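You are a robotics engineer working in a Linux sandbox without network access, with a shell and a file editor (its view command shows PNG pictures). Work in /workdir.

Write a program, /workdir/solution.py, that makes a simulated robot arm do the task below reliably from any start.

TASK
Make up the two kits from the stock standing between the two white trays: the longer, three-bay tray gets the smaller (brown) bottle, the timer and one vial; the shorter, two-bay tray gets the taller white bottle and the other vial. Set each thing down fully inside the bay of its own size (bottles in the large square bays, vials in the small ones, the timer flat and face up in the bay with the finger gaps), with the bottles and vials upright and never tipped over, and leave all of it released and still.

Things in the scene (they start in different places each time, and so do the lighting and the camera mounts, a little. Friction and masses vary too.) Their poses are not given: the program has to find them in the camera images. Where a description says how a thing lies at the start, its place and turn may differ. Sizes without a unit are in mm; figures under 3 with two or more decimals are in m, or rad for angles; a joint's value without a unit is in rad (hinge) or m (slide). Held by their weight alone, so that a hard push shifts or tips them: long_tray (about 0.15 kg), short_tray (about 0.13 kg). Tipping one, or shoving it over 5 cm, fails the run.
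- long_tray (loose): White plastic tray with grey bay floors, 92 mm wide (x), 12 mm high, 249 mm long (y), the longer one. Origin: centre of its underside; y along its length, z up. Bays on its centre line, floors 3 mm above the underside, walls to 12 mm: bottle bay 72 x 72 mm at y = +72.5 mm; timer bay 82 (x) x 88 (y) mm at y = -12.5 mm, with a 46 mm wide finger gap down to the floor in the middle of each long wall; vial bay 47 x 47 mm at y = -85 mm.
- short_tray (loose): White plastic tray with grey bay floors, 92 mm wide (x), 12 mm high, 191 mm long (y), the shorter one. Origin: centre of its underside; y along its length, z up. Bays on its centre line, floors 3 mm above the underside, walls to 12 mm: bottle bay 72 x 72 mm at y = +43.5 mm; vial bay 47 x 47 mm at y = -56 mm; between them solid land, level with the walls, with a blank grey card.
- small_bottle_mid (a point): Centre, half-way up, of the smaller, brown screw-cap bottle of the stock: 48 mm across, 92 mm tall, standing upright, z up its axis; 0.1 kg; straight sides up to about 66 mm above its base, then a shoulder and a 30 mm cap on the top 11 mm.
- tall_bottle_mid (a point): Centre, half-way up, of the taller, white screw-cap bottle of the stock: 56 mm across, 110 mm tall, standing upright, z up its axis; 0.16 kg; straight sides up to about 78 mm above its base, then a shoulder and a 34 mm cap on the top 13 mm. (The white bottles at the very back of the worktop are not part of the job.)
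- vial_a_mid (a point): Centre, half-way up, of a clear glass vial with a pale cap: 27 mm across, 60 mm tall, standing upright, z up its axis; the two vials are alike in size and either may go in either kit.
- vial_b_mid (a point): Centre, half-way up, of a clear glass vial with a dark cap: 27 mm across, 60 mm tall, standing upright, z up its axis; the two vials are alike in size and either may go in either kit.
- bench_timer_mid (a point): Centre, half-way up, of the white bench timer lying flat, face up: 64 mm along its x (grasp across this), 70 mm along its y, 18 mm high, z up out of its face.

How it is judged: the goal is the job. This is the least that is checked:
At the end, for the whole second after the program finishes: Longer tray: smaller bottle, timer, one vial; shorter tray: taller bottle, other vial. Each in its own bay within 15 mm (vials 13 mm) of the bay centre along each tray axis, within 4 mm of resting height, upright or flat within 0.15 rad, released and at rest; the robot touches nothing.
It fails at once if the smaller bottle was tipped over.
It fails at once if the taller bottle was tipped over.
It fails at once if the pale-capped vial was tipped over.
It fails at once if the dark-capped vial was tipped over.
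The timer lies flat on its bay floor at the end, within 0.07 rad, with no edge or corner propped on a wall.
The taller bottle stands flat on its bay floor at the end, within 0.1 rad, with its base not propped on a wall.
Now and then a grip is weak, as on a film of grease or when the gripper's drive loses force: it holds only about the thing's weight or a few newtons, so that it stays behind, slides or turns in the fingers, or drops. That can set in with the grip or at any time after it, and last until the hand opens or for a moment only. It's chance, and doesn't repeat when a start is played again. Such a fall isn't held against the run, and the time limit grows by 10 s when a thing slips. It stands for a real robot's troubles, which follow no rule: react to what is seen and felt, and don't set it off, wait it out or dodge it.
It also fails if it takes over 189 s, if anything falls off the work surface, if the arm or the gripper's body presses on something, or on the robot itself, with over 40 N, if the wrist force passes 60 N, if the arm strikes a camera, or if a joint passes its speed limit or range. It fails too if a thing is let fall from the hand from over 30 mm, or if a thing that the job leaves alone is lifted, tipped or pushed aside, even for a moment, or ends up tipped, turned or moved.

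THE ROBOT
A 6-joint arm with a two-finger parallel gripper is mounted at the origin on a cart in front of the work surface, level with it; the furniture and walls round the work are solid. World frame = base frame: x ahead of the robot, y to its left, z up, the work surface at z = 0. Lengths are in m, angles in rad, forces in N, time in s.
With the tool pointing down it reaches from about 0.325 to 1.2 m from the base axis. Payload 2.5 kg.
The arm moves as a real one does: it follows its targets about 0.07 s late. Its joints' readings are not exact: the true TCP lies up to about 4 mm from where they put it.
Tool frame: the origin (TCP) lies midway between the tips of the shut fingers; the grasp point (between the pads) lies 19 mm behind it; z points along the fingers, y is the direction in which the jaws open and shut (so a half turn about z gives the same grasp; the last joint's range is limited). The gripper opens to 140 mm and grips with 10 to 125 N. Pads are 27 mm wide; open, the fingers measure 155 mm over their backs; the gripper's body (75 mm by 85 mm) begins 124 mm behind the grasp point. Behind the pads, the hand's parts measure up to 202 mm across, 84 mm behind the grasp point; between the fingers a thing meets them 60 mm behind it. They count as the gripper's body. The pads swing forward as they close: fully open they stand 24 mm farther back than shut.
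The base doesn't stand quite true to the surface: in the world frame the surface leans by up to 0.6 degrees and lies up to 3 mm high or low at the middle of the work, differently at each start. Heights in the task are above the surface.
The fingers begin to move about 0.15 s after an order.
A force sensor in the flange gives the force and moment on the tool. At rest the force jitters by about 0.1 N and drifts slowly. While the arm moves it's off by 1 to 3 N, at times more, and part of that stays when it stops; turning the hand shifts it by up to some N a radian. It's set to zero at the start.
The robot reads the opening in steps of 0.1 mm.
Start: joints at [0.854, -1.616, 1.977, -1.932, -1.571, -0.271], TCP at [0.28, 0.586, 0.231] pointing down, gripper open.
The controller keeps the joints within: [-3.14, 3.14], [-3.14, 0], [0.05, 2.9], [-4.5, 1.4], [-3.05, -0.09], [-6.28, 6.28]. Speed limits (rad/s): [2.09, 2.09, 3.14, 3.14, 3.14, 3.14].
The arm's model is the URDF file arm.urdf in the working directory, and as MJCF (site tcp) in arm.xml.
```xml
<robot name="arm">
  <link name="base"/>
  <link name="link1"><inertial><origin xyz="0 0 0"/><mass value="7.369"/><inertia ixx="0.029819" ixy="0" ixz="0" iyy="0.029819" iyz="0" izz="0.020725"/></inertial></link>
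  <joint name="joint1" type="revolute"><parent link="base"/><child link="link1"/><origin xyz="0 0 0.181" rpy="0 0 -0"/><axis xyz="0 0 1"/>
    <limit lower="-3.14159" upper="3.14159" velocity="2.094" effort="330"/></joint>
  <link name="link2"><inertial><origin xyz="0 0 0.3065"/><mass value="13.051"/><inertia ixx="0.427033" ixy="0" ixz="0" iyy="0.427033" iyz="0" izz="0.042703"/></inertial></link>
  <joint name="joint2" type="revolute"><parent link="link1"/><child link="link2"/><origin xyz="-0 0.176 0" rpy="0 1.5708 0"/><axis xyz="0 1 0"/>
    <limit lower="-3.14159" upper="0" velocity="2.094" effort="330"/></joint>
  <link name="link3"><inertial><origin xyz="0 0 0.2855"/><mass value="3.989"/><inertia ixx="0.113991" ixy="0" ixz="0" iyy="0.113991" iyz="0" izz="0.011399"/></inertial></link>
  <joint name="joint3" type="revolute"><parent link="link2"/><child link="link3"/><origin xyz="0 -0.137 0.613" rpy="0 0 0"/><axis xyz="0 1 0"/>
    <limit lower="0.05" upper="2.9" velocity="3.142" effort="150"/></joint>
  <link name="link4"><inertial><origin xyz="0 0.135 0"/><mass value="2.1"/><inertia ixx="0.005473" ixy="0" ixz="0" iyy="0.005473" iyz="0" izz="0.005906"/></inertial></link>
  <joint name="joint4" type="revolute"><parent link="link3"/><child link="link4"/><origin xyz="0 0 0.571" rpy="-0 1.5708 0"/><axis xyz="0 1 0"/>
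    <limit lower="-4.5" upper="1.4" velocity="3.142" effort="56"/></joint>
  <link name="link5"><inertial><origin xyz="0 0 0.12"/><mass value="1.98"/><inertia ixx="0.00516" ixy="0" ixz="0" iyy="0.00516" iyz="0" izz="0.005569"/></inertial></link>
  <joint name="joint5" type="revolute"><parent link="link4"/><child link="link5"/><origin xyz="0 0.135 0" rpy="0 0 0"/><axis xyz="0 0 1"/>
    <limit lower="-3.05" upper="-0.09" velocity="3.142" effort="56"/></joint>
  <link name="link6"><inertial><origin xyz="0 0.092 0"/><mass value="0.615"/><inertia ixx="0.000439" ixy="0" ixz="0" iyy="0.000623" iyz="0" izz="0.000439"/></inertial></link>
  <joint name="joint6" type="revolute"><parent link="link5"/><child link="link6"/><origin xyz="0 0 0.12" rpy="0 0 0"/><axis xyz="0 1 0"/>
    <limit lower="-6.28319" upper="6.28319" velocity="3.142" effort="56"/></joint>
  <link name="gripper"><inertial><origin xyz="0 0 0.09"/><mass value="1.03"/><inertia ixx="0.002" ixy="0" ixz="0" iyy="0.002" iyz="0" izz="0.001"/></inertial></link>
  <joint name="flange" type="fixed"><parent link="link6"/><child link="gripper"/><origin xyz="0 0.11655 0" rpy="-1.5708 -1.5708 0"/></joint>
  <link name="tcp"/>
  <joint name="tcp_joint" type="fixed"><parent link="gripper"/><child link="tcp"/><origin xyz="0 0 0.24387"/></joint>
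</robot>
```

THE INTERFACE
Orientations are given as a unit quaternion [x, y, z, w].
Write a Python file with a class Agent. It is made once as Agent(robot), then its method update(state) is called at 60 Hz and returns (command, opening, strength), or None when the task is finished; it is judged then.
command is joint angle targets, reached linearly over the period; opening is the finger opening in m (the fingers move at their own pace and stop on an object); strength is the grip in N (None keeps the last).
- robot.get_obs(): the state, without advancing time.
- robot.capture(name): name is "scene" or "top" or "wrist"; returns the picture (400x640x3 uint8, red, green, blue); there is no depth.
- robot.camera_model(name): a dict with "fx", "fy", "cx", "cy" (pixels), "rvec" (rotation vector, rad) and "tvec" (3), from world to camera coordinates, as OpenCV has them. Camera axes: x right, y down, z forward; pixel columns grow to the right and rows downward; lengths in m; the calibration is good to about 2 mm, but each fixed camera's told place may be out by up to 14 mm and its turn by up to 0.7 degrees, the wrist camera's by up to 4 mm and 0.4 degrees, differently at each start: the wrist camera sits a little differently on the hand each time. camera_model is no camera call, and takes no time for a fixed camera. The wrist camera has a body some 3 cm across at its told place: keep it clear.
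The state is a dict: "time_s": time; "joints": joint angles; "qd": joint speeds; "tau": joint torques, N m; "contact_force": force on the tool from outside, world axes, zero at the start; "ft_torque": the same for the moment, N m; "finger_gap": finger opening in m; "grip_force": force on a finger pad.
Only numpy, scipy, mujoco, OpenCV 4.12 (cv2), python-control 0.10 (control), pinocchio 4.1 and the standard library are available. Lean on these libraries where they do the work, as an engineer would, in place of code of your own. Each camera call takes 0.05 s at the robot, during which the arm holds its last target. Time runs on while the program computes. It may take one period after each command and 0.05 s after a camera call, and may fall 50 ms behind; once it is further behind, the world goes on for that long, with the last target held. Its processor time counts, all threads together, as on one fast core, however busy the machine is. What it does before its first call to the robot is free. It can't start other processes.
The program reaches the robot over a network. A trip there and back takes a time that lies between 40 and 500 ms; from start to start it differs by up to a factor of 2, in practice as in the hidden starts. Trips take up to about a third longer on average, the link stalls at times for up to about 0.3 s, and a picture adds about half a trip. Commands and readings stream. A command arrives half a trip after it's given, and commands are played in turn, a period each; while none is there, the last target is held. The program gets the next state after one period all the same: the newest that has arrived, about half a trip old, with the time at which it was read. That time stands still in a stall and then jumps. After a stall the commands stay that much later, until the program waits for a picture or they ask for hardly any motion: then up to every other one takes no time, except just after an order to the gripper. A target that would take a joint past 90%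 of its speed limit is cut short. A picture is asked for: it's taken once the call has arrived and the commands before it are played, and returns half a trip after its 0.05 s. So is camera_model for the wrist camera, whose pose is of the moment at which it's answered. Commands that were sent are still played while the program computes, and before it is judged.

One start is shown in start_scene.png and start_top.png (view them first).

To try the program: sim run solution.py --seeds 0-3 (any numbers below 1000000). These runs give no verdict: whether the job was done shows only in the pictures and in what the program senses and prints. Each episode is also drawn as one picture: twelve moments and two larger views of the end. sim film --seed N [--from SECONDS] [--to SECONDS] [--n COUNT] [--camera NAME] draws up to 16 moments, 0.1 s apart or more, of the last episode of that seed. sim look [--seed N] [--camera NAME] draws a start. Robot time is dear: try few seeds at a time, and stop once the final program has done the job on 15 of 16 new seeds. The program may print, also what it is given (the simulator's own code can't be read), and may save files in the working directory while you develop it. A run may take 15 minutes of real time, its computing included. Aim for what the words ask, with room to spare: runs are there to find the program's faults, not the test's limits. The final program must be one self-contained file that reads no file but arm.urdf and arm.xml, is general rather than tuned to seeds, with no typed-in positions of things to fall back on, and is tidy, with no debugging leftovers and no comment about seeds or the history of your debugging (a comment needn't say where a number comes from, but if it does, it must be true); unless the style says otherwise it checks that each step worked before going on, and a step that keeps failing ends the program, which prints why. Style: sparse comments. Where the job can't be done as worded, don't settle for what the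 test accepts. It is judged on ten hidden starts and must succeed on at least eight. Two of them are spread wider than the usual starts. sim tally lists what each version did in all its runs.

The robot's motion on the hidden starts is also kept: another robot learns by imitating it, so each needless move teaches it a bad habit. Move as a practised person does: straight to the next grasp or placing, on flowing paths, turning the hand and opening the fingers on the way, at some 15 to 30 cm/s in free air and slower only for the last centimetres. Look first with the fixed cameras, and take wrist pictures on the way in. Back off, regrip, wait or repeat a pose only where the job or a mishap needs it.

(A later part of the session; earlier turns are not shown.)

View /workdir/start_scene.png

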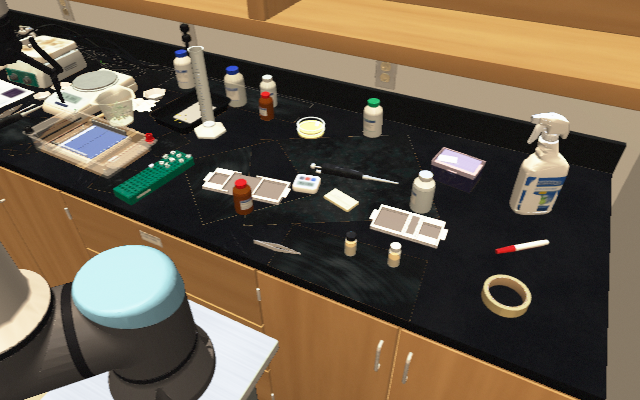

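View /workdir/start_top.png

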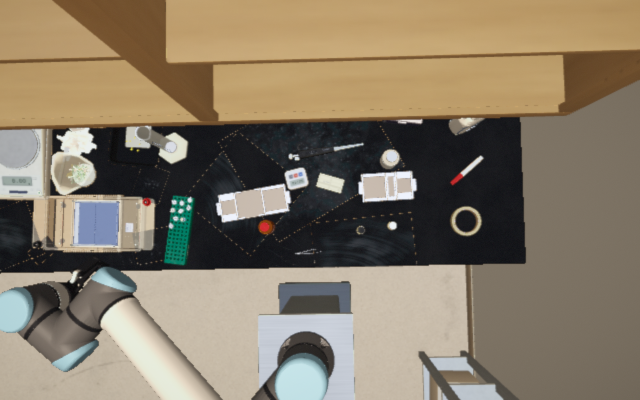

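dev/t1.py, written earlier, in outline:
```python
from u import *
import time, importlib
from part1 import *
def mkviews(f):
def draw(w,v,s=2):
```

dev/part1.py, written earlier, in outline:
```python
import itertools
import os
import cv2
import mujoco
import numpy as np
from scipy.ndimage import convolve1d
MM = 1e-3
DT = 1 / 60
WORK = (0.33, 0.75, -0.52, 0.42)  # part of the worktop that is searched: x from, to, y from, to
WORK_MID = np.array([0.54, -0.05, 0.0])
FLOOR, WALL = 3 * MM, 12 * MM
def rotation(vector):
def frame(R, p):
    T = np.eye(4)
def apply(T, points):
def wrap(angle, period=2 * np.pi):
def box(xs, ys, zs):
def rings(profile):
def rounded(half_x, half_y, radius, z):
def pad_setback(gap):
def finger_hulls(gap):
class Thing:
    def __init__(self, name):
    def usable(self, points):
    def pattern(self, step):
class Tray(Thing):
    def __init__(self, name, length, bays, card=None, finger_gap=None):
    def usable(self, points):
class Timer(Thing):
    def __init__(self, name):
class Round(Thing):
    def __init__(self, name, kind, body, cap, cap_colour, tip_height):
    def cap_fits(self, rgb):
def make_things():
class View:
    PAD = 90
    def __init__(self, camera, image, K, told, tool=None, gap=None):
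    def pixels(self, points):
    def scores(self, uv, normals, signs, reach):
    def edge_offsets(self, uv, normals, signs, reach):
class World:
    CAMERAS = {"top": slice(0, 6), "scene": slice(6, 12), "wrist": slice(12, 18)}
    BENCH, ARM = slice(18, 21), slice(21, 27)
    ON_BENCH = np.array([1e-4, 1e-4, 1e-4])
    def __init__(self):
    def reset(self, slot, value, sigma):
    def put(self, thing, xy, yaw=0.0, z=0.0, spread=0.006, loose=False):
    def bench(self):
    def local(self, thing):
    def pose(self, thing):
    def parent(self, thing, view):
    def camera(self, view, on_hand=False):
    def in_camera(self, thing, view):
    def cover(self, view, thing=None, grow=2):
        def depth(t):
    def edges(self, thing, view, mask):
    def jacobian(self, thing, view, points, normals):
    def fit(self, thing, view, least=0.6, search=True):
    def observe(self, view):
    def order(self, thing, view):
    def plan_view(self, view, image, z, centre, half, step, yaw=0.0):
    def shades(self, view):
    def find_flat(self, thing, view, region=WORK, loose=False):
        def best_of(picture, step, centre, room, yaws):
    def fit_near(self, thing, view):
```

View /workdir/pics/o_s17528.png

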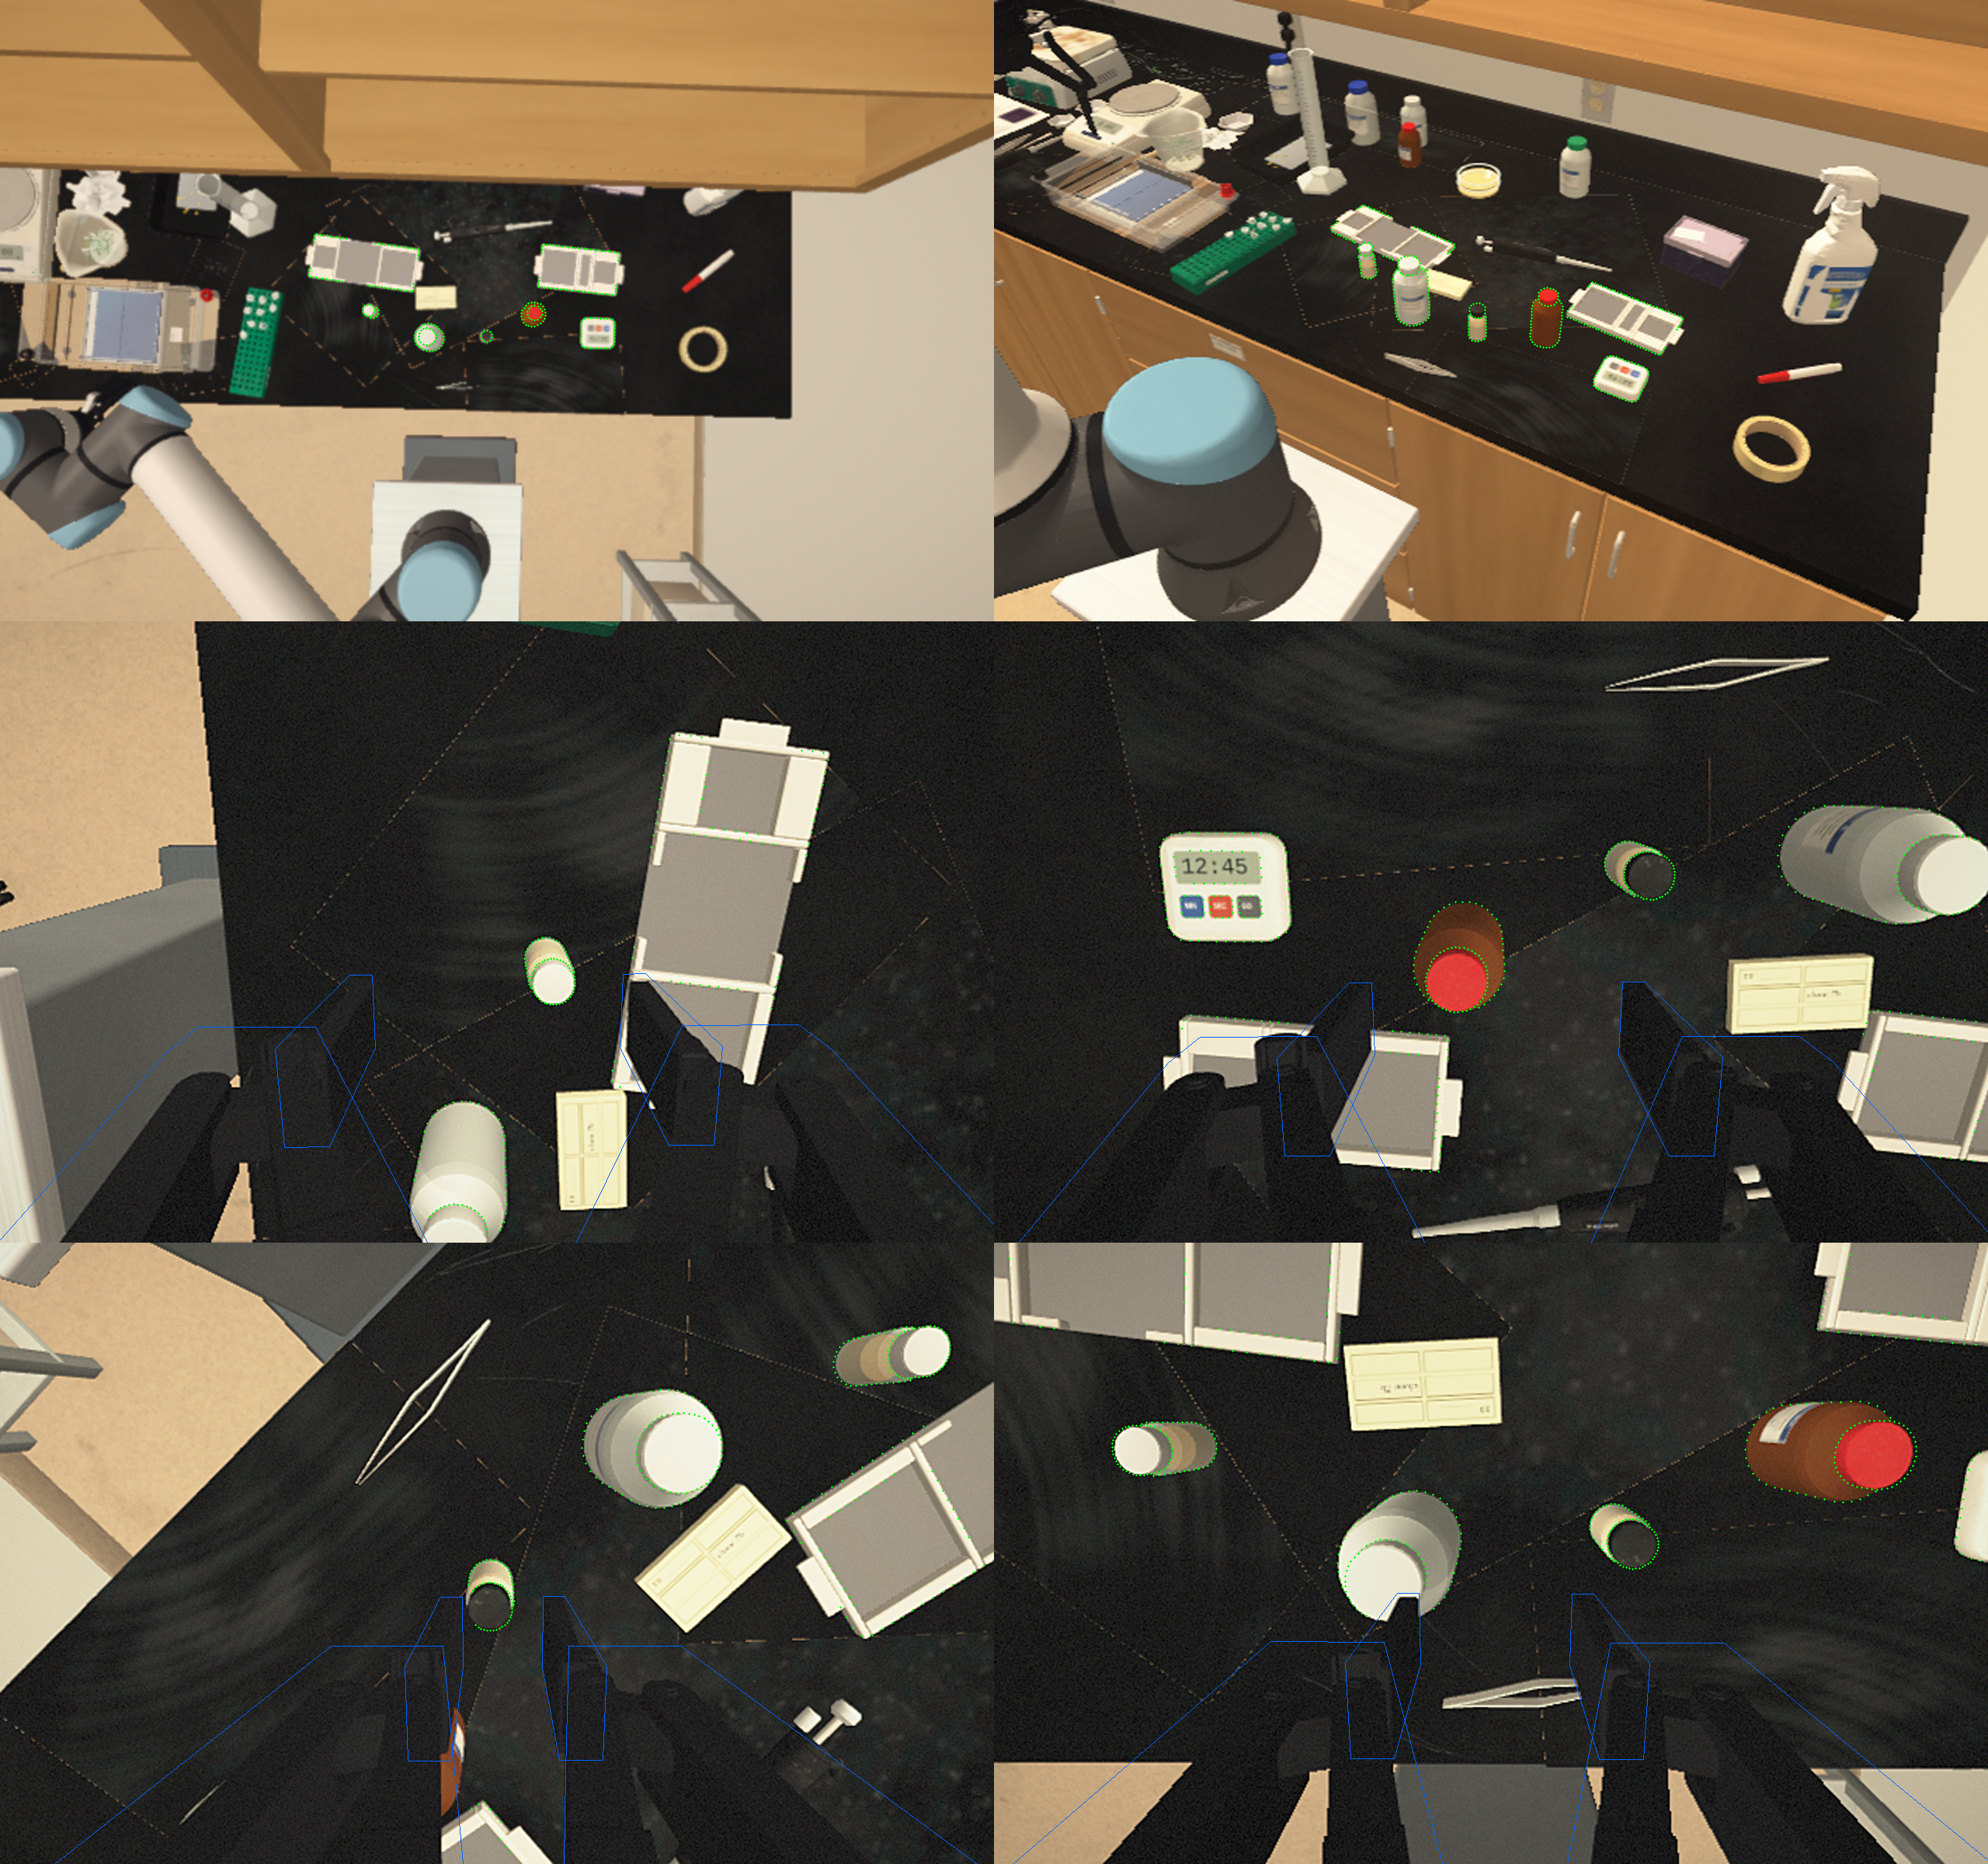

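```bash
cd /workdir; cat > dev/t2.py <<'E'
from t1 import *
import part1, copy
par=dict(k=0,f=0)
def pixels(self,points):
    n=points[:, :2] / np.maximum(points[:, 2:], 0.01)
    if self.camera=='wrist': n=n*(1+par['f']+par['k']*np.minimum((n*n).sum(1,keepdims=True),1.5))
    return n*np.diag(self.K)[:2]+self.K[:2,2]
View.pixels=pixels
def run(V,w0):
    w=copy.deepcopy(w0); R=[]; A=[]
    for p in range(2):
      for v in V[3:]:
        if v.camera!='wrist': continue
        m=w.observe(v)
        if p: 
          A.append(w.x[21:27].copy())
          for t in m:
            if m[t] is None: continue
            pts,uv,n,sg,_=w.edges(t,v,w.cover(v,t)); o=v.edge_offsets(uv,n,sg,3); R.append((t.name,pts,o))
    return w,R,np.array(A)
if __name__=='__main__':
  for f in ('s17528','s61063'):
    V=mkviews(f); w0=World(); start(w0,V[0],V[1])
    for k,ff in [(0,0),(-.01,0),(-.02,0),(-.03,0),(-.04,0),(-.06,0),(-.03,.005),(-.03,-.005)]:
        par.update(k=k,f=ff); w,R,A=run(V,w0); o=np.concatenate([r[2] for r in R if 'tray' in r[0]])
        print(k,ff,np.nanmean(np.minimum(np.abs(o),1.5)).round(3),A.std(0)*1e3,w.x[12:21]*1e3)
E
export OMP_NUM_THREADS=1 OPENBLAS_NUM_THREADS=1; python dev/t2.py
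```

```text
chk 4.440892098500626e-16
chk 2.863626558385901e-05
0 0 0.379 [0.5261 0.3996 0.4302 0.3667 0.6967 0.253 ] [-7.5702 -0.9383  4.5245  1.4428  0.1447 -0.9722 -2.1123  5.3338  1.4891]
-0.01 0 0.402 [0.7032 0.4274 0.4934 0.3681 0.7258 0.4221] [-7.4938 -1.2459  4.67    1.5719  0.0674 -1.3441 -0.1438  3.6279  2.0239]
-0.02 0 0.444 [0.8267 0.4776 0.5789 0.3762 0.7367 0.5285] [-6.6442 -0.2064  4.942   1.1731  0.3079 -1.7498 -0.4202  3.0417  2.5326]
-0.03 0 0.487 [0.5723 0.4623 0.5264 0.3644 0.6723 0.5023] [-7.4686 -2.5469  4.4828  2.034  -0.1456 -1.8976 -2.3313  1.0263  3.1661]
-0.04 0 0.547 [0.4839 0.4313 0.315  0.3807 0.6882 0.4668] [-8.2144 -1.7299  4.201   1.688  -0.5096 -2.2946 -1.5187  1.6519  3.5092]
-0.06 0 0.605 [0.4648 0.3458 0.4741 0.4    0.669  0.609 ] [-5.9879 -1.8153  3.5543  1.8845  0.0066 -2.8809 -3.6077  2.8298  4.9543]
-0.03 0.005 0.489 [0.5629 0.4609 0.5422 0.356  0.629  0.5188] [-7.2542 -2.8237  4.3065  2.1971  0.1404 -1.2338 -2.3983  1.4434  2.1492]
-0.03 -0.005 0.496 [0.5737 0.4725 0.4801 0.3831 0.7201 0.5026] [-7.6977 -2.496   4.4731  1.9785 -0.4307 -2.5787 -2.1324  0.5447  4.1242]
chk 4.440892098500626e-16
chk 2.9862832138294326e-05
0 0 0.337 [0.471  0.3642 0.3854 0.2976 0.725  0.2565] [ 0.6981  0.866  -0.3517  0.5249  1.2715  2.4386  2.5388  8.0492 -4.3576]
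-0.01 0 0.381 [0.6703 0.3668 0.4609 0.336  0.7954 0.343 ] [ 0.8911  1.4661  0.0046  0.32    1.3175  2.0128  3.9517 10.3503 -4.0609]
-0.02 0 0.446 [0.6637 0.4009 0.4914 0.43   0.8337 0.2678] [ 0.772   4.1634  0.9311 -0.7275  1.2106  1.7666  3.6125 12.387  -3.7269]
-0.03 0 0.49 [0.6893 0.4114 0.385  0.4572 0.8573 0.3548] [ 0.7645  4.5162  1.0675 -0.8081  1.1174  1.4142  4.7743 12.9464 -3.3362]
-0.04 0 0.518 [0.3474 0.3556 0.3681 0.2867 0.6347 0.3992] [ 1.5544 -1.2184 -0.4606  1.3182  1.3018  1.5513  1.4496  7.9423 -2.7798]
-0.06 0 0.526 [0.5108 0.3664 0.9392 0.4042 0.7274 0.4904] [ 1.9357  0.8971  0.799   0.5654  1.4712  1.0591  3.9346  8.812  -2.0899]
-0.03 0.005 0.487 [0.691  0.4286 0.5174 0.4614 0.8538 0.4178] [ 1.6016  5.4335  1.302  -1.2308  1.696   2.3068  6.5923 10.8485 -4.526 ]
-0.03 -0.005 0.487 [0.6879 0.3992 0.328  0.4573 0.8609 0.3302] [ 0.7605  3.7991  0.9467 -0.5198  0.8595  0.6417  4.188  12.5154 -2.0722]
```

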